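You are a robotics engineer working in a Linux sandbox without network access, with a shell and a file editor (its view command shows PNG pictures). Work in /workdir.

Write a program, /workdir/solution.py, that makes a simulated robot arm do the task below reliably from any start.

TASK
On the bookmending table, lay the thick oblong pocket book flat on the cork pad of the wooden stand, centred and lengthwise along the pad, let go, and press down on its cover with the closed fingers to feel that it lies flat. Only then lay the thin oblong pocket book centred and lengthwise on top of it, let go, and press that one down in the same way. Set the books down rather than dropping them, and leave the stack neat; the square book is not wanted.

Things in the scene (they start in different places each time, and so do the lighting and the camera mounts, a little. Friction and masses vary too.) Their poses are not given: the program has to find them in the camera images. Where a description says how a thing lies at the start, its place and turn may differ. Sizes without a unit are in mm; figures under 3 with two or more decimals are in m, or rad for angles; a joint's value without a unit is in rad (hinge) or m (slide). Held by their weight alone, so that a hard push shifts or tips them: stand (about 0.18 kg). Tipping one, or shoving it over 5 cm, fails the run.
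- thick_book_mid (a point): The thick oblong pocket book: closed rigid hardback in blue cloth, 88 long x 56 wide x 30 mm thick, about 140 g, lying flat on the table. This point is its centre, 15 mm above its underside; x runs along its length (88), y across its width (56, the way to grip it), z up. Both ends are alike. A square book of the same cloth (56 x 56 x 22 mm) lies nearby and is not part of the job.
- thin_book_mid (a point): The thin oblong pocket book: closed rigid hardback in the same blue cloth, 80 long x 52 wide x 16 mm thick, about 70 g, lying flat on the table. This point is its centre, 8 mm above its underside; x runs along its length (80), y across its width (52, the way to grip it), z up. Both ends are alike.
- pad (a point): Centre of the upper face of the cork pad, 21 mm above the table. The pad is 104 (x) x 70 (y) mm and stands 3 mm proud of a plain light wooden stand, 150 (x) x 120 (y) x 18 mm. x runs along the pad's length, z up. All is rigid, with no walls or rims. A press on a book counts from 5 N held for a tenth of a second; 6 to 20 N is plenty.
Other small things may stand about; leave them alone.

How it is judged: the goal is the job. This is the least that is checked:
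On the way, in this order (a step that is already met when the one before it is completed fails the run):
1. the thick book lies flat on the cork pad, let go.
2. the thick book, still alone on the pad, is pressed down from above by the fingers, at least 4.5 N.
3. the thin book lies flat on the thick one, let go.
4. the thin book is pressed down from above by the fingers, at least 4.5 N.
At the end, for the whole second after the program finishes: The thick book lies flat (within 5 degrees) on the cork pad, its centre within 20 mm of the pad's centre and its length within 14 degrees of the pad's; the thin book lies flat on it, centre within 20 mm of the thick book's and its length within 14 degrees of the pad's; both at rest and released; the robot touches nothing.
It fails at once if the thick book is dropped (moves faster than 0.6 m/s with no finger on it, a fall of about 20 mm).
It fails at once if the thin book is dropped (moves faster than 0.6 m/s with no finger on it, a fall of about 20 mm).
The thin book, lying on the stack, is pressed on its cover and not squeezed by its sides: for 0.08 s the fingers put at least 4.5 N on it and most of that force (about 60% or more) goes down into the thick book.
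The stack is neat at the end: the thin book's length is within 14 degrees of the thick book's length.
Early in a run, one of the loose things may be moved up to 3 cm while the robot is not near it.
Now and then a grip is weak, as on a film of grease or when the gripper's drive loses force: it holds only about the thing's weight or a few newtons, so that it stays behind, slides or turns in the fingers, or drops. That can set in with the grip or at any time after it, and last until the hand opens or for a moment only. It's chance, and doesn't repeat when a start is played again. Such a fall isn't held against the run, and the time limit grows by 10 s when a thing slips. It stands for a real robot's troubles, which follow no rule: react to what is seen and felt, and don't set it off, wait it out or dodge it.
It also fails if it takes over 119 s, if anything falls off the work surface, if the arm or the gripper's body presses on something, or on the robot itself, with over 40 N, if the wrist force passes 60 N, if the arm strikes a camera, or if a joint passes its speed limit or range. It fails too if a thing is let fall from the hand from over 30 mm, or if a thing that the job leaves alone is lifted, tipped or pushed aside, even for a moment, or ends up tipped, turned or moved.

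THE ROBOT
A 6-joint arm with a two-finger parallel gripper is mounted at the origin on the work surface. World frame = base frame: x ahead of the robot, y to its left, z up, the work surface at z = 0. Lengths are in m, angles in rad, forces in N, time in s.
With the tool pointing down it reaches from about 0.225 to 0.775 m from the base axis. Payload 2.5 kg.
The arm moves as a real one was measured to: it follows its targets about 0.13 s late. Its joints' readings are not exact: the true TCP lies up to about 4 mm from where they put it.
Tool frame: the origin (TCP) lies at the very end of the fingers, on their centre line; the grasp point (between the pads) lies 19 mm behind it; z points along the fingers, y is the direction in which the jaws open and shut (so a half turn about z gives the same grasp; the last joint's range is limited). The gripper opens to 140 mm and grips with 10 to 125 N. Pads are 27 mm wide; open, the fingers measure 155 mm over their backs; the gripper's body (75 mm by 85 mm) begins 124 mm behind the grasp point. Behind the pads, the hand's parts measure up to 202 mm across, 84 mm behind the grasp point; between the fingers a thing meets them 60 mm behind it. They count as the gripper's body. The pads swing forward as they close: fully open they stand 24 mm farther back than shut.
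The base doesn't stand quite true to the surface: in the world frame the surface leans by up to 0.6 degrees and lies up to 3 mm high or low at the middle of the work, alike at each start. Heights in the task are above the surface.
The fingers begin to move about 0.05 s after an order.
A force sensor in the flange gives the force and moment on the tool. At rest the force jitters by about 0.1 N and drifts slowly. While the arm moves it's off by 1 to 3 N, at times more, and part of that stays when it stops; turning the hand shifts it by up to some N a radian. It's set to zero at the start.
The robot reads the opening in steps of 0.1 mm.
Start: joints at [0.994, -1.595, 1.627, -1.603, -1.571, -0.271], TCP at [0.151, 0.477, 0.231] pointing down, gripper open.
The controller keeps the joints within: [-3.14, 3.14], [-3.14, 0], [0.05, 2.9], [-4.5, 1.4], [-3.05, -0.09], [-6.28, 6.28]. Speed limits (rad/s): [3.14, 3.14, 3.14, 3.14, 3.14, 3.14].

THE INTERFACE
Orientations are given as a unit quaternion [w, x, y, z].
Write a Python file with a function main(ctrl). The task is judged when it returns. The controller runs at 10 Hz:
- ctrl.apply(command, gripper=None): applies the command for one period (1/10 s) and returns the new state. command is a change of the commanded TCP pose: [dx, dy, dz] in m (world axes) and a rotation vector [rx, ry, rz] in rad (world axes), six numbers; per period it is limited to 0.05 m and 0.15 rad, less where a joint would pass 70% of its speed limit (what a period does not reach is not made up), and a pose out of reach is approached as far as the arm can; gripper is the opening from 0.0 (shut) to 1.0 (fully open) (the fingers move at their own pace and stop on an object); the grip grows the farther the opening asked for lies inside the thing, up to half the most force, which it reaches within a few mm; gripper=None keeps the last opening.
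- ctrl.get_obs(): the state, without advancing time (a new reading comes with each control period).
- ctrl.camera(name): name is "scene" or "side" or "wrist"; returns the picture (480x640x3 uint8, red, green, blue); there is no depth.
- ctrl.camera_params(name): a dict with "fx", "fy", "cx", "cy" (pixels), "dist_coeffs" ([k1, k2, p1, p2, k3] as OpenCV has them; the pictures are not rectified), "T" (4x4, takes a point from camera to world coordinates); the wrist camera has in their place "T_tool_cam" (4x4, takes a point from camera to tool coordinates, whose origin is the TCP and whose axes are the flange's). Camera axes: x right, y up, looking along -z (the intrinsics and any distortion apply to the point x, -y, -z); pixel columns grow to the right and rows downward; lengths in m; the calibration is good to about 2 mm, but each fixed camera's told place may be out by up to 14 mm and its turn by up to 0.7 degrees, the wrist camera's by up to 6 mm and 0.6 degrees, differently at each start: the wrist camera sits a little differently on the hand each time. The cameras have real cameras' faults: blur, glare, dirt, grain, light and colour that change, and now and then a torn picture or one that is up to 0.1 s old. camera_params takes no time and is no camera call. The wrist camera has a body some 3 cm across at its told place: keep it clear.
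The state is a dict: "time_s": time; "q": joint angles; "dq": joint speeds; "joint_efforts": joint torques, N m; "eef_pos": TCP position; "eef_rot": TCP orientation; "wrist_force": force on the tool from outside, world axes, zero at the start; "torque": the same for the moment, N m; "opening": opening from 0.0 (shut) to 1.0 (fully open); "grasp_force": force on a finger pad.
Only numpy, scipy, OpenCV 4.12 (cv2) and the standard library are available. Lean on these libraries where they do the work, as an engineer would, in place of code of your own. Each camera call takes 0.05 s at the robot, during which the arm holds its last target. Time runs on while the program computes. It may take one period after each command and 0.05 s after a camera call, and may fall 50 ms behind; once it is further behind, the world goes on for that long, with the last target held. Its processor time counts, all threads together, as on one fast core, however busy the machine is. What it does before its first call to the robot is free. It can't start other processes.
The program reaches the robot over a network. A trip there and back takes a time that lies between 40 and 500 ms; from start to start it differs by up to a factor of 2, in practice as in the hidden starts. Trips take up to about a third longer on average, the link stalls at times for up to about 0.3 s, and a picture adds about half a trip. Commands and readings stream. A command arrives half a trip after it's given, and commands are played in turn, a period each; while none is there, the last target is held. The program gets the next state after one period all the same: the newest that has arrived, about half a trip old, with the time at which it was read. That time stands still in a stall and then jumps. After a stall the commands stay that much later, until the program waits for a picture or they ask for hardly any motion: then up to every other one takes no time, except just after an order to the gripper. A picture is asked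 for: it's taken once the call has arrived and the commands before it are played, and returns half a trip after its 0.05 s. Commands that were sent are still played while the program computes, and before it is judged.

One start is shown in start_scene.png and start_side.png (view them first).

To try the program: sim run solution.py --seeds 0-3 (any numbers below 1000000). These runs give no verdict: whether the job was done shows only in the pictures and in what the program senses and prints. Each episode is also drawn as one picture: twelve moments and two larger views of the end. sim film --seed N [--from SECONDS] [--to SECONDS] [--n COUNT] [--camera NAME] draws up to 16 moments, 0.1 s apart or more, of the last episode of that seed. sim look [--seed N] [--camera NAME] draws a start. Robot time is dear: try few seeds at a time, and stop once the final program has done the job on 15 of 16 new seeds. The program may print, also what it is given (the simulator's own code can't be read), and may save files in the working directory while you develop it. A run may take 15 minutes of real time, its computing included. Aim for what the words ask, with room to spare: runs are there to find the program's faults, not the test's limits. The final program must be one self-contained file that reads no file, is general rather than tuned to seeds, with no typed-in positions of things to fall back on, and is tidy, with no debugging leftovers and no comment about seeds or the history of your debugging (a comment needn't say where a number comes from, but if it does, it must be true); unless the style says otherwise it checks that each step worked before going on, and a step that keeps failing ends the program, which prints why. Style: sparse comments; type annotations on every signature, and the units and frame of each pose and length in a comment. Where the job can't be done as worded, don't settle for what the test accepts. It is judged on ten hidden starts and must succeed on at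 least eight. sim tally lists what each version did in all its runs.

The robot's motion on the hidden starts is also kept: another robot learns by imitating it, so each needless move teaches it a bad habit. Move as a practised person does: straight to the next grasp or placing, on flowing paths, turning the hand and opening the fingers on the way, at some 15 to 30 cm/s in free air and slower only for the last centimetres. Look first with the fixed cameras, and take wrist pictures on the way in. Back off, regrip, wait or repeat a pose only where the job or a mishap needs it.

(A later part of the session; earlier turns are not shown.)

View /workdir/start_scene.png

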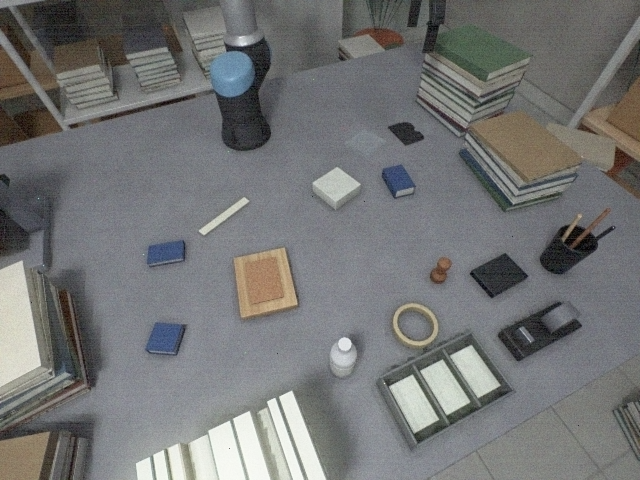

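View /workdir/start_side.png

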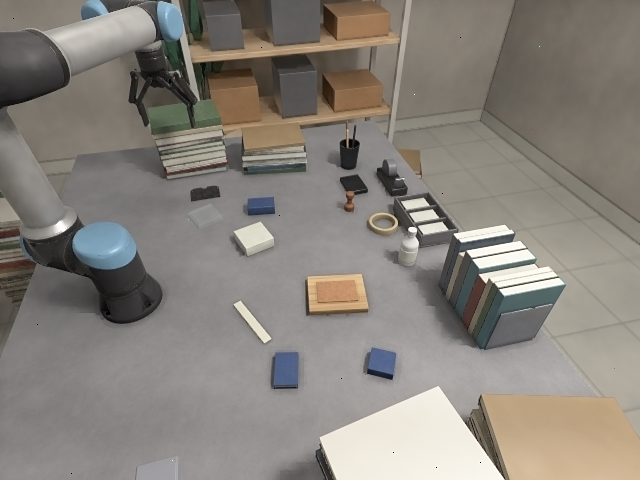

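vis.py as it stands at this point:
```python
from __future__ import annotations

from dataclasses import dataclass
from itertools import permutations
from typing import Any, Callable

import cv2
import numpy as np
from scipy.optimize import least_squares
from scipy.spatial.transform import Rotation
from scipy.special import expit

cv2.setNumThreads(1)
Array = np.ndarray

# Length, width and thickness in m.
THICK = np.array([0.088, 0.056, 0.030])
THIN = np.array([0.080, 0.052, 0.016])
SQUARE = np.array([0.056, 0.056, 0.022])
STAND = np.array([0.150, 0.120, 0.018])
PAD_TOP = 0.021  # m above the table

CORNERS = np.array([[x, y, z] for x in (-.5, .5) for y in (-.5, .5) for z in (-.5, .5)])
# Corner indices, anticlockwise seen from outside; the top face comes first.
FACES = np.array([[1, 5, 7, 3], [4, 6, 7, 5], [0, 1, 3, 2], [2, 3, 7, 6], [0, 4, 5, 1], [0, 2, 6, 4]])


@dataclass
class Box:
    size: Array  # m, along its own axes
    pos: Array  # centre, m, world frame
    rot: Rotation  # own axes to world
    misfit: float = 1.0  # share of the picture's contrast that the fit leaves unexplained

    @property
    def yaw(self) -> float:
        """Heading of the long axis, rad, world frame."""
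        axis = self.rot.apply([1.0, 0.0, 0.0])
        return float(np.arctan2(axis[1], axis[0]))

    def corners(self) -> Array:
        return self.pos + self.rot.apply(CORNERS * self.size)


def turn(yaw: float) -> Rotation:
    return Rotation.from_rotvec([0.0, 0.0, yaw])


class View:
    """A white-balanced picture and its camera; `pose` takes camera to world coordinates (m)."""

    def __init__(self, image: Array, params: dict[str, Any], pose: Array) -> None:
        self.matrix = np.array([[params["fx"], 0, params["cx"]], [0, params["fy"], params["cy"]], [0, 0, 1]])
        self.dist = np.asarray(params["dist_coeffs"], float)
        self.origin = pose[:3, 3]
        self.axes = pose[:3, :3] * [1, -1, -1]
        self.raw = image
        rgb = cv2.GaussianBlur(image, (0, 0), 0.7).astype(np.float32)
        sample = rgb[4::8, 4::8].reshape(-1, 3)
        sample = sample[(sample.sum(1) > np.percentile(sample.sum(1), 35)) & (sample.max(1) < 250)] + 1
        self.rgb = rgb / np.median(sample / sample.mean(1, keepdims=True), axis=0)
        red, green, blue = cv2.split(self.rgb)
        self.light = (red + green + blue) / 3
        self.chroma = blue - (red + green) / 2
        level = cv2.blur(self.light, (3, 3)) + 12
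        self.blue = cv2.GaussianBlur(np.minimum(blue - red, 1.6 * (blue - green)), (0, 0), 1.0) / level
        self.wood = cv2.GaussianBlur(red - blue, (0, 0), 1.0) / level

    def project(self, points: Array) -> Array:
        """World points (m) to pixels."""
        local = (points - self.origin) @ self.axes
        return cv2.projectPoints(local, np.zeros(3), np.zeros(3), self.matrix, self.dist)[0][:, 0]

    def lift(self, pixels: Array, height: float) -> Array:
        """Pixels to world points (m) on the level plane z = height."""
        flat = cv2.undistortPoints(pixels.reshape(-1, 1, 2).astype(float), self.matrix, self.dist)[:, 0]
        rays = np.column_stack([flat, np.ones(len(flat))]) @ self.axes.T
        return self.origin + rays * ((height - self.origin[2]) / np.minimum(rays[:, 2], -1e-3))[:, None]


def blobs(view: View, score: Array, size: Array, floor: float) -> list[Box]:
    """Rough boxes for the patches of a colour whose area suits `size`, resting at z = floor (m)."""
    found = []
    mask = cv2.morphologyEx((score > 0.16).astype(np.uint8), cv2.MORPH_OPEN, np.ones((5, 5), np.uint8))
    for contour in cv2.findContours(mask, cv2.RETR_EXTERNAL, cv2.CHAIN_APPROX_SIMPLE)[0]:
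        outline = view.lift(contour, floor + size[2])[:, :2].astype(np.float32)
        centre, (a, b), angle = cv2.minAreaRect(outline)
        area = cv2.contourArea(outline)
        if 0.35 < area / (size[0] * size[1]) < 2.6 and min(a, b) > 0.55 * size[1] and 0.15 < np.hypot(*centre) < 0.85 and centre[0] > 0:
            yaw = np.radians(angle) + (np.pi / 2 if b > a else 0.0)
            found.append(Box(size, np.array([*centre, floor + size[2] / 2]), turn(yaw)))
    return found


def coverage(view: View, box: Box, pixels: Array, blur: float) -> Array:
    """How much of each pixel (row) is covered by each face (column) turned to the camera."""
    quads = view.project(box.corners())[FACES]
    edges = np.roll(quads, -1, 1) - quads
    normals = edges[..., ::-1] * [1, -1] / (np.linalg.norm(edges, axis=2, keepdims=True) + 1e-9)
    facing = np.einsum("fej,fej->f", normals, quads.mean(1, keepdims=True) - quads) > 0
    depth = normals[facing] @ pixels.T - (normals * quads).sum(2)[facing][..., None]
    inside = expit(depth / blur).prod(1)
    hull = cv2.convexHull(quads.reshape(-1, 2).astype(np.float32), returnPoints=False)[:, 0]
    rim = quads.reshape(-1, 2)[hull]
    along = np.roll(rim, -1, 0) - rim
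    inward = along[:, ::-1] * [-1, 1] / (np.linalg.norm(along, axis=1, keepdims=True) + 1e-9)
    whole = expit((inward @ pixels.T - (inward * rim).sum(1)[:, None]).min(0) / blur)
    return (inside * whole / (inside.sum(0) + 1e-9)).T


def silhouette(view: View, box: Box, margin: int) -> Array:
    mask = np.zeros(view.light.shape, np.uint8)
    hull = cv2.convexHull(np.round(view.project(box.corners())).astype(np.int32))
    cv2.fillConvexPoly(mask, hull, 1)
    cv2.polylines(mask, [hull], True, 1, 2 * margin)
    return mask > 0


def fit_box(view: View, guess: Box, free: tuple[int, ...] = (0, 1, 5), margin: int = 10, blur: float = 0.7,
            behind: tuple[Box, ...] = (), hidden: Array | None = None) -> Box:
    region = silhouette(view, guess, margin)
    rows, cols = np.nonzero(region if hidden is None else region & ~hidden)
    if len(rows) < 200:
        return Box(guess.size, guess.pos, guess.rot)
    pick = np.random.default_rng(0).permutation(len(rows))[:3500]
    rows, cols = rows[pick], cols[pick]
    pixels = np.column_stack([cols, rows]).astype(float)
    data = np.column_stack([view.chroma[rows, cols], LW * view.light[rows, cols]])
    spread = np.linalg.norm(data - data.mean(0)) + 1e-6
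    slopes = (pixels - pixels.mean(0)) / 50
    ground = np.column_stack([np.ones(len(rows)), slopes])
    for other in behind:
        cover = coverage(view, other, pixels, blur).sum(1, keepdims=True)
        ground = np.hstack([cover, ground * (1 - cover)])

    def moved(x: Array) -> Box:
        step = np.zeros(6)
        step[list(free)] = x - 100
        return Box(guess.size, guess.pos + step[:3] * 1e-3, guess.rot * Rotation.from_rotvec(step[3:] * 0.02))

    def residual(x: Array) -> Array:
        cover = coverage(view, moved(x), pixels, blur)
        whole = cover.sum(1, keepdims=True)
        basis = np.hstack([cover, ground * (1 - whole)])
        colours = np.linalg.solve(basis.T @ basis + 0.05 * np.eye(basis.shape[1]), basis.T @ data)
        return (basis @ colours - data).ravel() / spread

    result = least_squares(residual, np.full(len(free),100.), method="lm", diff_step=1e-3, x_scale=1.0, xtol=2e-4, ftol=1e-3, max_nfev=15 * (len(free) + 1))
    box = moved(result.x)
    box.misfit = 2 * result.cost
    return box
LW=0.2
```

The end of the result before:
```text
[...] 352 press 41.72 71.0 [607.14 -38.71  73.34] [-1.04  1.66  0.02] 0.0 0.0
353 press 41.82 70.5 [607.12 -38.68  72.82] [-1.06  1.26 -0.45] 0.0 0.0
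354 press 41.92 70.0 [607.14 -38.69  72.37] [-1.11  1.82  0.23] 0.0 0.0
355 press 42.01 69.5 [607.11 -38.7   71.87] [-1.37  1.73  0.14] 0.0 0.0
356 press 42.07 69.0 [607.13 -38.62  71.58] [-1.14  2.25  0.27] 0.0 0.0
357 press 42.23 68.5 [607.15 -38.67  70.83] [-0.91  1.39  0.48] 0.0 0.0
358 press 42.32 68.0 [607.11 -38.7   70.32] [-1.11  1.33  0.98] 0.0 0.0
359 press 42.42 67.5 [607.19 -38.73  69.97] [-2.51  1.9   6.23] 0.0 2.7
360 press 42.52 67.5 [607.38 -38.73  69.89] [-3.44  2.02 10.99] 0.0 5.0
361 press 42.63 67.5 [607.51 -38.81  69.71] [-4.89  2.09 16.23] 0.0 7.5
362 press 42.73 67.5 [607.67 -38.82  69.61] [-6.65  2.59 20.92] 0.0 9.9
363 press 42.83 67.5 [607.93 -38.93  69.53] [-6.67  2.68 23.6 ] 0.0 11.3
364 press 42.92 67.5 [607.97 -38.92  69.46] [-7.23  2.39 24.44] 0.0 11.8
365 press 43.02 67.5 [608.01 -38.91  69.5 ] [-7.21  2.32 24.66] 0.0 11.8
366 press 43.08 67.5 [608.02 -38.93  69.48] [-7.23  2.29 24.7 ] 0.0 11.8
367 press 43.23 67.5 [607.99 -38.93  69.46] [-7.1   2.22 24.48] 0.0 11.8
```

```bash
cd /workdir; cat > solution.py <<'E'
"""Stack the thick and the thin pocket book on the cork pad and press each one down.

Lengths are in m, angles in rad, forces in N. Poses are in the world frame unless noted.
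"""
from __future__ import annotations

from dataclasses import dataclass, replace
from itertools import permutations
from typing import Any, Callable, NamedTuple, Sequence

import cv2
import numpy as np
from scipy.optimize import least_squares
from scipy.spatial.transform import Rotation
from scipy.special import expit

Array = np.ndarray

# Length, width and thickness, m, along each thing's own x, y and z.
SIZES = {
    "thick": np.array([0.088, 0.056, 0.030]),
    "thin": np.array([0.080, 0.052, 0.016]),
    "square": np.array([0.056, 0.056, 0.022]),
}
STAND = np.array([0.150, 0.120, 0.018])
FLOORS = {"thick": 0.021, "thin": 0.051}  # m above the table: each book's underside in the stack
GRIP_HEIGHT = {"thick": 0.013, "thin": 0.003}  # m from a book's underside up to the TCP

STROKE = 0.140  # m between the open pads
APPROACH_GAP = 0.028  # m by which the jaws are wider than the book on the way in
SQUEEZE = 0.003  # m inside the book: firm, yet the book slides before the wrist is overloaded
LOOK_HEIGHT = 0.105  # m, TCP above the table for a wrist picture of a book
CARRY_HEIGHT = 0.090  # m, a carried book's underside above the table
FAST, MEDIUM, SLOW = 0.27, 0.16, 0.07  # m/s
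TURN_RATE = 1.1  # rad/s
PERIOD = 0.1  # s
PRESS_FORCE = 9.0  # N
ATTEMPTS = 5

UP = np.array([0.0, 0.0, 1.0])
FLIP = Rotation.from_rotvec([np.pi, 0.0, 0.0])
CORNERS = np.array([[x, y, z] for x in (-0.5, 0.5) for y in (-0.5, 0.5) for z in (-0.5, 0.5)])
FACES = np.array([[1, 5, 7, 3], [4, 6, 7, 5], [0, 1, 3, 2], [2, 3, 7, 6], [0, 4, 5, 1], [0, 2, 6, 4]])
# Parts of a pose that a fit may change: world x, y, z, then turns about the box's own x, y, z.
PLANAR, LEVEL, FULL = (0, 1, 5), (0, 1, 2, 5), (0, 1, 2, 3, 4, 5)


class Failure(Exception):
    """A step that keeps failing."""


class Mishap(Exception):
    """A step that went wrong and can be tried again."""


def turn(yaw: float) -> Rotation:
    return Rotation.from_rotvec(yaw * UP)


def heading(rot: Rotation) -> float:
    axis = rot.apply([1.0, 0.0, 0.0])
    return float(np.arctan2(axis[1], axis[0]))


def skew(a: Rotation, b: Rotation) -> float:
    """The least turn about the vertical (rad) that lays b's length along a's."""
    return (heading(a) - heading(b) + np.pi / 2) % np.pi - np.pi / 2


def at_height(point: Array, z: float) -> Array:
    return np.array([point[0], point[1], z])


def apart(a: Array, b: Array) -> float:
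    """Horizontal distance, m."""
    return float(np.linalg.norm(a[:2] - b[:2]))


@dataclass
class Box:
    size: Array  # m, along its own axes
    pos: Array  # centre, m, world frame
    rot: Rotation  # own axes to world
    misfit: float = 1.0  # share of the picture's contrast that its fit left unexplained

    def corners(self) -> Array:
        return self.pos + self.rot.apply(CORNERS * self.size)

    def tilt(self) -> float:
        """Angle between the cover and the horizontal, rad."""
        return float(np.arccos(min(1.0, abs(self.rot.apply(UP)[2]))))


class View:
    """A white-balanced picture and its camera; `pose` takes camera to world coordinates (m)."""

    def __init__(self, image: Array, params: dict[str, Any], pose: Array) -> None:
        self.matrix = np.array([[params["fx"], 0, params["cx"]], [0, params["fy"], params["cy"]], [0, 0, 1]])
        self.distortion = np.asarray(params["dist_coeffs"], float)
        self.origin = pose[:3, 3]
        self.axes = pose[:3, :3] * [1, -1, -1]
        rgb = cv2.GaussianBlur(image, (0, 0), 0.7).astype(np.float32)
        grey = rgb[4::8, 4::8].reshape(-1, 3) + 1
        grey = grey[(grey.sum(1) > np.percentile(grey.sum(1), 35)) & (grey.max(1) < 250)]
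        if len(grey):
            rgb /= np.median(grey / grey.mean(1, keepdims=True), axis=0)
        red, green, blue = cv2.split(rgb)
        self.light = (red + green + blue) / 3
        self.chroma = blue - (red + green) / 2
        level = cv2.blur(self.light, (3, 3)) + 12
        self.blue = cv2.GaussianBlur(np.minimum(blue - red, 1.6 * (blue - green)), (0, 0), 1.0) / level
        self.wood = cv2.GaussianBlur(red - blue, (0, 0), 1.0) / level

    def project(self, points: Array) -> Array:
        """World points (m) to pixels."""
        local = (points - self.origin) @ self.axes
        return cv2.projectPoints(local, np.zeros(3), np.zeros(3), self.matrix, self.distortion)[0][:, 0]

    def lift(self, pixels: Array, z: float) -> Array:
        """Pixels to world points (m) on the level plane at height z."""
        flat = cv2.undistortPoints(pixels.reshape(-1, 1, 2).astype(float), self.matrix, self.distortion)[:, 0]
        rays = np.column_stack([flat, np.ones(len(flat))]) @ self.axes.T
        return self.origin + rays * ((z - self.origin[2]) / np.minimum(rays[:, 2:], -1e-3))

    def silhouette(self, box: Box, margin: int) -> Array:
        """Mask of the box, grown by `margin` pixels."""
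        mask = np.zeros(self.light.shape, np.uint8)
        hull = cv2.convexHull(np.clip(self.project(box.corners()), -9999, 9999).round().astype(np.int32))
        cv2.fillConvexPoly(mask, hull, 1)
        cv2.polylines(mask, [hull], True, 1, 2 * margin)
        return mask > 0

    def patches(self, colour: Array, size: Array) -> list[Box]:
        """Rough boxes on the table for the patches of a colour that are within reach and about this size (m)."""
        found: list[Box] = []
        for threshold in (0.16, 0.35):
            mask = cv2.morphologyEx((colour > threshold).astype(np.uint8), cv2.MORPH_OPEN, np.ones((5, 5), np.uint8))
            for contour in cv2.findContours(mask, cv2.RETR_EXTERNAL, cv2.CHAIN_APPROX_SIMPLE)[0]:
                outline = self.lift(contour, size[2])[:, :2].astype(np.float32)
                centre, (a, b), angle = cv2.minAreaRect(outline)
                pos = np.array([*centre, size[2] / 2])
                sized = 0.35 < cv2.contourArea(outline) / (size[0] * size[1]) < 2.8 and min(a, b) > 0.5 * size[1]
                reachable = pos[0] > 0 and 0.18 < np.hypot(*centre) < 0.82
                if sized and reachable and all(apart(pos, box.pos) > 0.015 for box in found):
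                    found.append(Box(size, pos, turn(np.radians(angle) + (np.pi / 2 if b > a else 0.0))))
        return found

    def coverage(self, box: Box, pixels: Array, blur: float) -> Array:
        """How much of each pixel (row) each of the box's visible faces (column) covers."""
        def depth_inside(polygon: Array) -> Array:
            along = np.roll(polygon, -1, 0) - polygon
            inward = along[:, ::-1] * [-1, 1] / (np.linalg.norm(along, axis=1, keepdims=True) + 1e-9)
            return (inward @ pixels.T - (inward * polygon).sum(1)[:, None]).min(0)

        corners = self.project(box.corners())
        visible = [face for face in corners[FACES[:, ::-1]] if cv2.contourArea(face.astype(np.float32), True) > 0]
        faces = expit(np.array([depth_inside(face) for face in visible]) / blur)
        rim = corners[cv2.convexHull(corners.astype(np.float32), returnPoints=False)[:, 0]]
        return (faces / (faces.sum(0) + 1e-9) * expit(depth_inside(rim) / blur)).T

    def fit(self, guess: Box, free: Sequence[int], margin: int = 10, blur: float = 0.7,
            behind: Sequence[Box] = (), hidden: Array | None = None) -> Box:
        """Move the box until its faces, each of one colour, best explain the pixels within `margin` of it."""
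        region = self.silhouette(guess, margin)
        points = np.argwhere(region if hidden is None else region & ~hidden)
        if len(points) < 200:
            return replace(guess, misfit=1.0)
        rows, cols = np.random.default_rng(0).permutation(points)[:3000].T
        pixels = np.column_stack([cols, rows]).astype(float)
        data = np.column_stack([self.chroma[rows, cols], 0.2 * self.light[rows, cols]])
        contrast = np.linalg.norm(data - data.mean(0)) + 1e-6
        ground = np.column_stack([np.ones(len(rows)), (pixels - pixels.mean(0)) / 50])
        for other in behind:
            cover = self.coverage(other, pixels, blur).sum(1, keepdims=True)
            ground = np.hstack([cover, ground * (1 - cover)])
        start = np.full(len(free), 100.0)  # away from zero, as the solver's steps are relative

        def moved(x: Array) -> Box:
            step = np.zeros(6)
            step[list(free)] = x - start
            return Box(guess.size, guess.pos + step[:3] * 1e-3, guess.rot * Rotation.from_rotvec(step[3:] * 0.02))

        def residual(x: Array) -> Array:
            cover = self.coverage(moved(x), pixels, blur)
            basis = np.hstack([cover, ground * (1 - cover.sum(1, keepdims=True))])
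            colours = np.linalg.solve(basis.T @ basis + 0.05 * np.eye(basis.shape[1]), basis.T @ data)
            return (basis @ colours - data).ravel() / contrast

        result = least_squares(residual, start, bounds=(start - 60, start + 60), diff_step=1e-3,
                               xtol=2e-4, ftol=1e-3, max_nfev=15)
        return replace(moved(result.x), misfit=2 * result.cost)


def best(boxes: Sequence[Box]) -> Box:
    return min(boxes, key=lambda box: box.misfit)


def blend(boxes: Sequence[Box]) -> Box:
    """The mean of the sightings that agree with the best one."""
    first = best(boxes)
    close = [box.pos for box in boxes if apart(box.pos, first.pos) < 0.05 and box.misfit < 0.4]
    return replace(first, pos=np.mean(close or [first.pos], axis=0))


def survey(views: Sequence[View]) -> tuple[dict[str, Box], Box] | None:
    """The three books and the stand as the fixed cameras see them."""
    places: list[list[dict[str, Box]]] = []
    for view in views:
        for patch in view.patches(view.blue, SIZES["thin"]):
            fits = {name: view.fit(Box(size, at_height(patch.pos, size[2] / 2), patch.rot), PLANAR)
                    for name, size in SIZES.items()}
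            if best(list(fits.values())).misfit > 0.35:
                continue
            same = next((place for place in places if apart(place[0]["thin"].pos, fits["thin"].pos) < 0.05), None)
            if same is None:
                places.append([fits])
            else:
                same.append(fits)
    stands = [view.fit(patch, PLANAR) for view in views for patch in view.patches(view.wood, STAND)]
    if len(places) < 2 or not stands or best(stands).misfit > 0.35:
        return None

    def cost(order: Sequence[list[dict[str, Box]]]) -> float:
        return sum(np.log(fits[name].misfit / 0.5) for name, place in zip(SIZES, order) for fits in place)

    order = min(permutations(places, min(len(places), 3)), key=cost)
    return {name: blend([fits[name] for fits in place]) for name, place in zip(SIZES, order)}, blend(stands)


class Waypoint(NamedTuple):
    pos: Array  # TCP, m, world frame
    rot: Rotation  # tool axes to world
    speed: float  # m/s on the way there
    width: float | None = None  # m, jaw opening ordered on the way there


class Arm:
    """Smooth motion, touch and pictures. `pos` (m) and `rot` are the commanded TCP pose, world frame."""

    def __init__(self, ctrl: Any) -> None:
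        self.ctrl = ctrl
        self.obs = ctrl.get_obs()
        self.pos, self.rot = self.measured()

    def measured(self) -> tuple[Array, Rotation]:
        return np.array(self.obs["eef_pos"]), Rotation.from_quat(self.obs["eef_rot"], scalar_first=True)

    def width(self) -> float:
        return self.obs["opening"] * STROKE

    def force(self) -> float:
        """Upward force on the tool, N."""
        return float(self.obs["wrist_force"][2])

    def step(self, pos: Array, rot: Rotation, width: float | None = None) -> None:
        command = np.concatenate([pos - self.pos, (rot * self.rot.inv()).as_rotvec()])
        self.obs = self.ctrl.apply(command, None if width is None else width / STROKE)
        self.pos, self.rot = np.array(pos), rot

    def wait(self, done: Callable[[], bool], seconds: float, width: float | None = None) -> bool:
        """Hold the pose until `done`, for at most this long."""
        for _ in range(round(seconds / PERIOD)):
            self.step(self.pos, self.rot, width)
            if done():
                return True
        return False

    def glide(self, *path: Waypoint, stop: Callable[[], bool] = lambda: False) -> bool:
        """Pass through the waypoints with rounded corners; brake and return False once `stop` says so."""
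        origin = self.rot
        knots, times = [np.concatenate([self.pos, np.zeros(3)])], [0.0]
        for point in path:
            knots.append(np.concatenate([point.pos, (point.rot * origin.inv()).as_rotvec()]))
            leg = knots[-1] - knots[-2]
            times.append(times[-1] + max(np.linalg.norm(leg[:3]) / point.speed, np.linalg.norm(leg[3:]) / TURN_RATE, 1e-3))
        kernel = np.hanning(7)[1:-1] / np.hanning(7).sum()
        for tick in range(1, int(np.ceil(times[-1] / PERIOD)) + len(kernel)):
            moments = (tick - np.arange(len(kernel))) * PERIOD
            pose = np.array([kernel @ np.interp(moments, times, column) for column in np.transpose(knots)])
            point = path[int(np.clip(np.searchsorted(times, moments[2]) - 1, 0, len(path) - 1))]
            before = self.pos
            self.step(pose[:3], Rotation.from_rotvec(pose[3:]) * origin, point.width)
            if stop():
                drift = (self.pos - before) * [1, 1, self.pos[2] > before[2]]
                for share in (0.6, 0.25):
                    self.step(self.pos + share * drift, self.rot)
                return False
        return True

    def touch(self, clear: float, lowest: float, done: Callable[[], bool]) -> bool:
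        """Creep down from the height `clear` (m) until `done`, at most to `lowest`.

        The command never leads the measured height by much, which bounds the force however late the readings are.
        """
        for _ in range(100):
            if done():
                return True
            height = self.measured()[0][2]
            if height < lowest:
                break
            z = max(self.pos[2] - 0.0005, min(height, clear) - 0.0016)
            self.step(at_height(self.pos, z), self.rot)
        return False

    def look(self, camera: str) -> View:
        if camera == "wrist":
            self.wait(lambda: False, 0.3)  # the arm lags its targets
        image, params = self.ctrl.camera(camera), self.ctrl.camera_params(camera)
        self.obs = self.ctrl.get_obs()
        if camera != "wrist":
            return View(image, params, np.asarray(params["T"]))
        self.pos, self.rot = self.pos, self.rot
        tool = np.eye(4)
        tool[:3, 3], tool[:3, :3] = self.measured()[0], self.measured()[1].as_matrix()
        return View(image, params, tool @ params["T_tool_cam"])

    def facing(self, rot: Rotation) -> Rotation:
        """The nearer of the two tool orientations that grip a thing so turned across its width."""
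        def effort(option: Rotation) -> float:
            change = (option * self.rot.inv()).as_rotvec()
            return float(np.linalg.norm(change)) + 10 * (abs(self.obs["q"][5] - change[2]) > 4.8)

        return min((rot * FLIP, rot * turn(np.pi) * FLIP), key=effort)


class Job:
    def __init__(self, ctrl: Any) -> None:
        self.arm = Arm(ctrl)
        self.table = 0.0  # m, the table's height as the arm reads it, once felt
        self.felt = False
        self.books, self.stand = self.first_look()

    def first_look(self) -> tuple[dict[str, Box], Box]:
        for _ in range(ATTEMPTS):
            found = survey([self.arm.look("scene"), self.arm.look("side")])
            if found:
                return found
        raise Failure("the fixed cameras do not show the books and the stand")

    def run(self) -> None:
        for name in ("thick", "thin"):
            self.lay(name)

    def lay(self, name: str) -> None:
        for _ in range(ATTEMPTS):
            try:
                self.sight(name)
                self.grip(name)
                self.carry(name)
                self.set_down(name)
                self.inspect(name)
                self.press(name)
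                return
            except Mishap as mishap:
                print(f"{name} book: {mishap}")
        raise Failure(f"the {name} book could not be laid in {ATTEMPTS} attempts")

    def supports(self, name: str) -> list[Box]:
        return [self.stand] if name == "thick" else [self.stand, self.books["thick"]]

    def hover(self, name: str) -> None:
        arm, book = self.arm, self.books[name]
        width = book.size[1] + APPROACH_GAP
        path = [Waypoint(at_height(book.pos, LOOK_HEIGHT), arm.facing(turn(heading(book.rot))), FAST, width)]
        if arm.pos[2] < CARRY_HEIGHT:
            path.insert(0, Waypoint(at_height(arm.pos, LOOK_HEIGHT), arm.rot, MEDIUM))
        arm.glide(*path)

    def sight(self, name: str) -> None:
        self.hover(name)
        view, book = self.arm.look("wrist"), self.books[name]
        starts = [replace(p, pos=at_height(p.pos, book.pos[2])) for p in view.patches(view.blue, book.size) if apart(p.pos, book.pos) < 0.15] or [book]
        seen = best([view.fit(view.fit(start, LEVEL, 14, 1.2), LEVEL) for start in starts])
        print("sight", seen.pos.round(4), round(seen.misfit, 3), (seen.pos - book.pos).round(3))
        self.books[name] = seen

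    def grip(self, name: str) -> None:
        arm, book = self.arm, self.books[name]
        rot = arm.facing(book.rot)
        grasp = at_height(book.pos, self.table + GRIP_HEIGHT[name])
        arm.glide(Waypoint(grasp + UP * (book.size[2] + 0.012), rot, MEDIUM), Waypoint(grasp + UP * 0.012, rot, MEDIUM), Waypoint(grasp, rot, SLOW))
        if not arm.wait(lambda: arm.obs["grasp_force"] > 8, 2.0, book.size[1] - SQUEEZE):
            raise Mishap("no firm grip")
        self.rise = book.pos[2] - grasp[2]
        print("grip", arm.obs["grasp_force"], arm.width())

    def lost(self, name: str) -> bool:
        return self.arm.obs["grasp_force"] < 0.3 and self.arm.width() < SIZES[name][1] - SQUEEZE + 0.001

    def carry(self, name: str) -> None:
        arm, goal = self.arm, self.supports(name)[-1]
        rot = arm.facing(goal.rot)
        height = self.table + GRIP_HEIGHT[name]
        if not arm.glide(Waypoint(at_height(arm.pos, height + CARRY_HEIGHT), arm.rot, MEDIUM * 1.3),
                         Waypoint(at_height(goal.pos, height + CARRY_HEIGHT), rot, FAST),
                         Waypoint(at_height(goal.pos, height + FLOORS[name] + 0.035), rot, MEDIUM), stop=lambda: self.lost(name)):
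            self.books[name].pos = at_height(arm.measured()[0], SIZES[name][2] / 2)
            raise Mishap("slipped out of the fingers")

    def sight_stand(self, view: View, covers: Sequence[Box]) -> None:
        pos, rot = self.arm.measured()
        hidden = cv2.dilate((view.blue > 0.3).astype(np.uint8), np.ones((7, 7), np.uint8)) > 0
        for box in covers:
            hidden |= view.silhouette(box, 10)
        hidden[int(view.project((pos + rot.apply([0.024, 0.0, 0.0]))[None])[0, 1]):] = True
        rough = view.fit(self.stand, PLANAR, 40, 3.0, hidden=hidden)
        seen = view.fit(rough, LEVEL, hidden=hidden)
        print("stand", seen.pos.round(4), round(seen.misfit, 3), (seen.pos - self.stand.pos).round(3))
        self.stand = seen

    def set_down(self, name: str) -> None:
        arm, size = self.arm, SIZES[name]
        view = arm.look("wrist")
        pos, rot = arm.measured()
        guess = Box(size, pos + UP * self.rise, rot * FLIP)
        self.sight_stand(view, [guess, *self.supports(name)[1:]])
        fingers = [Box(np.array([0.027, 0.03, 0.06]), pos + rot.apply([0, side * (size[1] / 2 + 0.013), -0.032]), rot) for side in (-1, 1)]
        behind = self.supports(name) + fingers
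        held = view.fit(view.fit(guess, LEVEL, 16, 1.5, behind), LEVEL, 6, behind=behind)
        print("held", rot.inv().apply(held.pos - guess.pos).round(4), round(held.misfit, 3), round(np.degrees(skew(held.rot, rot)), 1))
        goal = self.supports(name)[-1]
        rot = turn(skew(goal.rot, held.rot)) * arm.rot
        contact = self.table + FLOORS[name] + GRIP_HEIGHT[name]
        clear = contact + 0.004 + max(0.0, guess.pos[2] - held.pos[2] - 0.003)
        place = at_height(arm.pos + goal.pos - held.pos, clear)
        rest = arm.force()
        arm.glide(Waypoint(place + UP * 0.010, rot, MEDIUM), Waypoint(place, rot, SLOW), stop=lambda: arm.force() > rest + 8)
        arm.touch(clear, contact - 0.006, lambda: arm.force() > rest + 4)
        print("contact", round(arm.measured()[0][2] - contact, 4), arm.obs["grasp_force"], arm.width())
        arm.step(at_height(arm.pos, arm.measured()[0][2]), rot)
        if not arm.wait(lambda: arm.width() > size[1] + 0.002, 2.5, size[1] + APPROACH_GAP):
            raise Failure("the fingers do not open")
        self.books[name] = Box(size, at_height(goal.pos, goal.pos[2] + goal.size[2] / 2 + size[2] / 2 + 0.003 * (name == "thick")), goal.rot)

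    def inspect(self, name: str) -> None:
        arm, book = self.arm, self.books[name]
        arm.glide(Waypoint(at_height(arm.pos, self.table + FLOORS[name] + book.size[2] + 0.016), arm.rot, MEDIUM))
        view = arm.look("wrist")
        self.sight_stand(view, [book, *self.supports(name)[1:]])
        seen = view.fit(view.fit(book, LEVEL, 14, 1.2, self.supports(name)), LEVEL, 6, behind=self.supports(name))
        print("laid", self.stand.rot.inv().apply(seen.pos - self.stand.pos).round(4), round(seen.misfit, 3), round(np.degrees(skew(seen.rot, self.stand.rot)), 1))
        self.books[name] = seen

    def press(self, name: str) -> None:
        arm, book = self.arm, self.books[name]
        cover = self.table + FLOORS[name] + book.size[2]
        margin = 0.002 if self.felt else 0.007
        rest = arm.force()
        arm.glide(Waypoint(at_height(book.pos, cover + margin), arm.rot, SLOW / 2, 0.0))
        if not arm.touch(cover + margin, cover - 0.012, lambda: arm.force() > rest + PRESS_FORCE):
            raise Mishap("not felt")
        height, since = arm.measured()[0][2], arm.obs["time_s"]
        arm.step(at_height(arm.pos, height - 0.0010), arm.rot)
        arm.wait(lambda: arm.obs["time_s"] > since + 0.25, 2.0)
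        print("press", round(height - cover, 4), arm.force() - rest)
        self.table += height - cover
        self.felt = True


def main(ctrl: Any) -> None:
    cv2.setNumThreads(1)
    try:
        job = Job(ctrl)
        job.run()
        job.arm.glide(Waypoint(job.arm.pos + UP * 0.06, job.arm.rot, MEDIUM))
    except Failure as failure:
        print(f"Stopped: {failure}.")
E
cat > wrap.py <<'E'


import pickle as _pk, time as _tm, zlib as _z
_main=main
class _Rec:
    def __init__(s,c): s.c=c; s.log=[]; s.pics=[]
    def apply(s,cmd,g=None):
        o=s.c.apply(cmd,g); s.log.append((np.array(cmd),g,o)); return o
    def get_obs(s): return s.c.get_obs()
    def camera_params(s,n): return s.c.camera_params(n)
    def camera(s,n):
        im=s.c.camera(n); s.pics.append((n,im,s.c.camera_params(n),s.c.get_obs(),len(s.log))); return im
def main(ctrl):
    r=_Rec(ctrl)
    try: _main(r)
    finally:
        k='%04x'%(_z.crc32(r.pics[0][1].tobytes())&0xffff); print('rec',k)
        _pk.dump((r.log,r.pics),open(f'data/r{k}.pkl','wb'))
E
cat > go.sh <<'E'
cat solution.py wrap.py > dev_run.py; sim run dev_run.py --seeds $1 | cut -c1-200
E
bash go.sh 0-5
```

```text
seed 0: ran (32.22 s, 0.53 s of it while the program computed)
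  peaks (forces smoothed over 0.04 s; joint_speed as a share of its limit): {'wrist_N': 18.39, 'joint_speed': 0.45}
  printed:
    sight [ 0.4214 -0.2213  0.0195] 0.052 [0.028 0.012 0.004]
    grip 31.231677532196045 0.054150000000000004
    stand [0.5356 0.072  0.0118] 0.142 [0.016 0.003 0.003]
    held [-0.      0.0016  0.0015] 0.124 -0.1
    contact -0.0005 31.628379821777344 0.054150000000000004
    stand [0.5361 0.0718 0.0116] 0.192 [ 0.001 -0.    -0.   ]
    laid [0.0003 0.     0.0277] 0.027 0.2
    press 0.0021 18.168609942930576
    sight [0.5514 0.2498 0.0104] 0.028 [ 0.012 -0.002  0.002]
    grip 26.48668773472309 0.049932000000000004
    stand [0.5373 0.0714 0.0123] 0.151 [ 0.001 -0.     0.001]
    held [-0.0006  0.0015  0.0016] 0.21 -0.3
    contact 0.0012 26.727509825723246 0.049932000000000004
    stand [0.5375 0.0714 0.0122] 0.15 [ 0.  0. -0.]
    laid [-0.0006  0.0004  0.0448] 0.027 1.2
    press 0.0 18.723171368557615
    rec db25
seed 1: ran (29.33 s, 0.48 s of it while the program computed)
  peaks (forces smoothed over 0.04 s; joint_speed as a share of its limit): {'wrist_N': 15.2, 'joint_speed': 0.47}
  printed:
    sight [0.5305 0.3059 0.0157] 0.019 [-0.006  0.011  0.001]
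    grip 20.190545618534088 0.054834
    stand [0.624  0.0519 0.01  ] 0.131 [-0.006  0.016  0.001]
    held [ 0.0006 -0.0034 -0.0006] 0.173 0.4
    contact 0.0021 30.21230936050415 0.054036
    stand [0.6245 0.0517 0.0119] 0.126 [ 0.001 -0.     0.002]
    laid [-0.0001  0.0006  0.0281] 0.083 -0.7
    press 0.0025 15.075707061974187
    sight [ 0.6453 -0.1969  0.0111] 0.015 [-0.005  0.002  0.003]
    grip 27.90637421887368 0.050046
    stand [0.625  0.0523 0.0109] 0.119 [ 0.     0.001 -0.001]
    held [ 0.0001 -0.0034 -0.0008] 0.198 0.6
    contact -0.0009 28.196272251661867 0.050046
    stand [0.6249 0.0522 0.011 ] 0.148 [-0. -0.  0.]
    laid [-0.0019  0.0007  0.0474] 0.056 -1.1
    press 0.0 14.865021027421836
    rec d488
seed 2: ran (39.33 s, 0.61 s of it while the program computed)
  peaks (forces smoothed over 0.04 s; joint_speed as a share of its limit): {'wrist_N': 16.17, 'joint_speed': 0.42}
  printed:
    sight [ 0.4896 -0.3092  0.0167] 0.017 [ 0.004 -0.011  0.002]
    grip 31.55224084854126 0.054150000000000004
    thick book: slipped out of the fingers
    sight [ 0.4911 -0.307   0.0168] 0.017 [-0.001 -0.003  0.002]
    grip 21.130166351795197 0.054834
    stand [ 0.6263 -0.0186  0.0089] 0.023 [ 0.012  0.019 -0.   ]
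    held [ 0.0003  0.0016 -0.0011] 0.201 -0.5
    contact -0.0003 31.735888123512268 0.054150000000000004
    stand [ 0.6282 -0.0187  0.0084] 0.068 [ 0.002 -0.    -0.   ]
    laid [0.0044 0.0003 0.0346] 0.119 0.3
    press 0.0028 16.516717192651743
    sight [ 0.6643 -0.284   0.0088] 0.017 [ 0.002 -0.016  0.001]
    grip 28.0398451408837 0.050046
    stand [ 0.6288 -0.0186  0.0081] 0.027 [ 0.001  0.    -0.   ]
    held [ 0.0002  0.0016 -0.0014] 0.278 0.1
    contact -0.0012 28.36695905905799 0.050046
    stand [ 0.6288 -0.0188  0.0084] 0.058 [ 0. -0.  0.]
    laid [ 0.009  -0.0001  0.0594] 0.133 0.3
    press 0.0 15.649211702809215
    rec fa13
seed 3: ran (33.87 s, 0.46 s of it while the program computed)
  peaks (forces smoothed over 0.04 s; joint_speed as a share of its limit): {'wrist_N': 19.45, 'joint_speed': 0.43}
  printed:
    sight [ 0.3974 -0.268   0.0204] 0.027 [-0.001 -0.002  0.005]
    grip 31.324199438095093 0.054150000000000004
    stand [0.5461 0.0757 0.0099] 0.126 [0.    0.009 0.001]
    held [0.0003 0.0004 0.0003] 0.166 -0.1
    contact -0.0006 31.542043089866638 0.054150000000000004
    stand [0.5458 0.0755 0.0111] 0.102 [-0.    -0.     0.001]
    laid [0.0027 0.     0.0329] 0.091 0.4
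    press 0.0022 19.237652096860593
    sight [0.5934 0.3533 0.013 ] 0.047 [-0.     0.017  0.005]
    grip 25.679337680339813 0.05016
    stand [0.5456 0.076  0.0093] 0.091 [-0.     0.    -0.002]
    held [-0.0004  0.0005  0.0015] 0.198 0.1
    contact 0.0013 26.544575597604307 0.049932000000000004
    stand [0.5456 0.076  0.0099] 0.093 [ 0.    -0.     0.001]
    laid [0.0036 0.0002 0.0561] 0.08 0.2
    press -0.0001 18.202681124926077
    rec cf4f
seed 4: ran (36.6 s, 0.47 s of it while the program computed)
  peaks (forces smoothed over 0.04 s; joint_speed as a share of its limit): {'wrist_N': 20.18, 'joint_speed': 0.33}
  printed:
    sight [ 0.6344 -0.2378  0.0143] 0.019 [ 0.011  0.002 -0.001]
    grip 21.491556465625763 0.054834
    stand [0.5068 0.051  0.0052] 0.109 [ 0.012  0.004 -0.004]
    held [0.     0.0003 0.0009] 0.085 0.6
    contact -0.0014 31.959293467571115 0.054150000000000004
    stand [0.5074 0.0509 0.0052] 0.084 [ 0.001 -0.    -0.   ]
    laid [-0.0003 -0.0001  0.0291] 0.026 -0.5
    press 0.002 19.784639260012064
    sight [ 0.4758 -0.3317  0.0074] 0.028 [ 0.012  0.003 -0.001]
    grip 27.334349155426025 0.050274000000000006
    stand [0.5077 0.051  0.0047] 0.079 [ 0.     0.    -0.001]
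    held [-0.0004  0.0005  0.0013] 0.078 0.3
    contact -0.0012 28.56406310615057 0.050046
    stand [0.5076 0.0511 0.0051] 0.081 [-0.  0.  0.]
    laid [-0.0002 -0.0003  0.05  ] 0.025 0.0
    press 0.0001 19.354860981736575
    rec dd46
seed 5: ran (34.43 s, 0.62 s of it while the program computed)
  peaks (forces smoothed over 0.04 s; joint_speed as a share of its limit): {'wrist_N': 15.54, 'joint_speed': 0.29}
  printed:
    sight [ 0.4994 -0.3113  0.0158] 0.018 [0.006 0.003 0.001]
    grip 31.433832570706386 0.054150000000000004
    stand [0.6565 0.0232 0.0071] 0.027 [ 0.019 -0.009 -0.002]
    held [-0.      0.0018  0.0004] 0.12 -0.4
    contact -0.0004 31.74179971218109 0.054150000000000004
    stand [0.6577 0.0228 0.0069] 0.031 [ 0.001 -0.    -0.   ]
    laid [ 0.0013 -0.0001  0.0289] 0.058 0.1
    press 0.0027 15.249486825788003
    sight [0.3344 0.3724 0.0054] 0.015 [ 0.003  0.008 -0.003]
    grip 17.16828614473343 0.050730000000000004
    stand [0.6583 0.0229 0.007 ] 0.015 [0.001 0.    0.   ]
    held [-0.0005  0.0017  0.0004] 0.186 -0.4
    contact 0.0032 25.343536489290273 0.049932000000000004
    stand [0.6585 0.0229 0.0069] 0.033 [ 0.  0. -0.]
    laid [-0.0002 -0.0002  0.0478] 0.073 -0.2
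    press 0.0001 15.696714618429452
    rec 3f61
seed 0 drawn, picture: /workdir/pics/film_19_0.png
seed 1 drawn, picture: /workdir/pics/film_19_1.png
seed 2 drawn, picture: /workdir/pics/film_19_2.png
seed 3 drawn, picture: /workdir/pics/film_19_3.png
seed 4 drawn, picture: /workdir/pics/film_19_4.png
seed 5 drawn, picture: /workdir/pics/film_19_5.png
6 run
```

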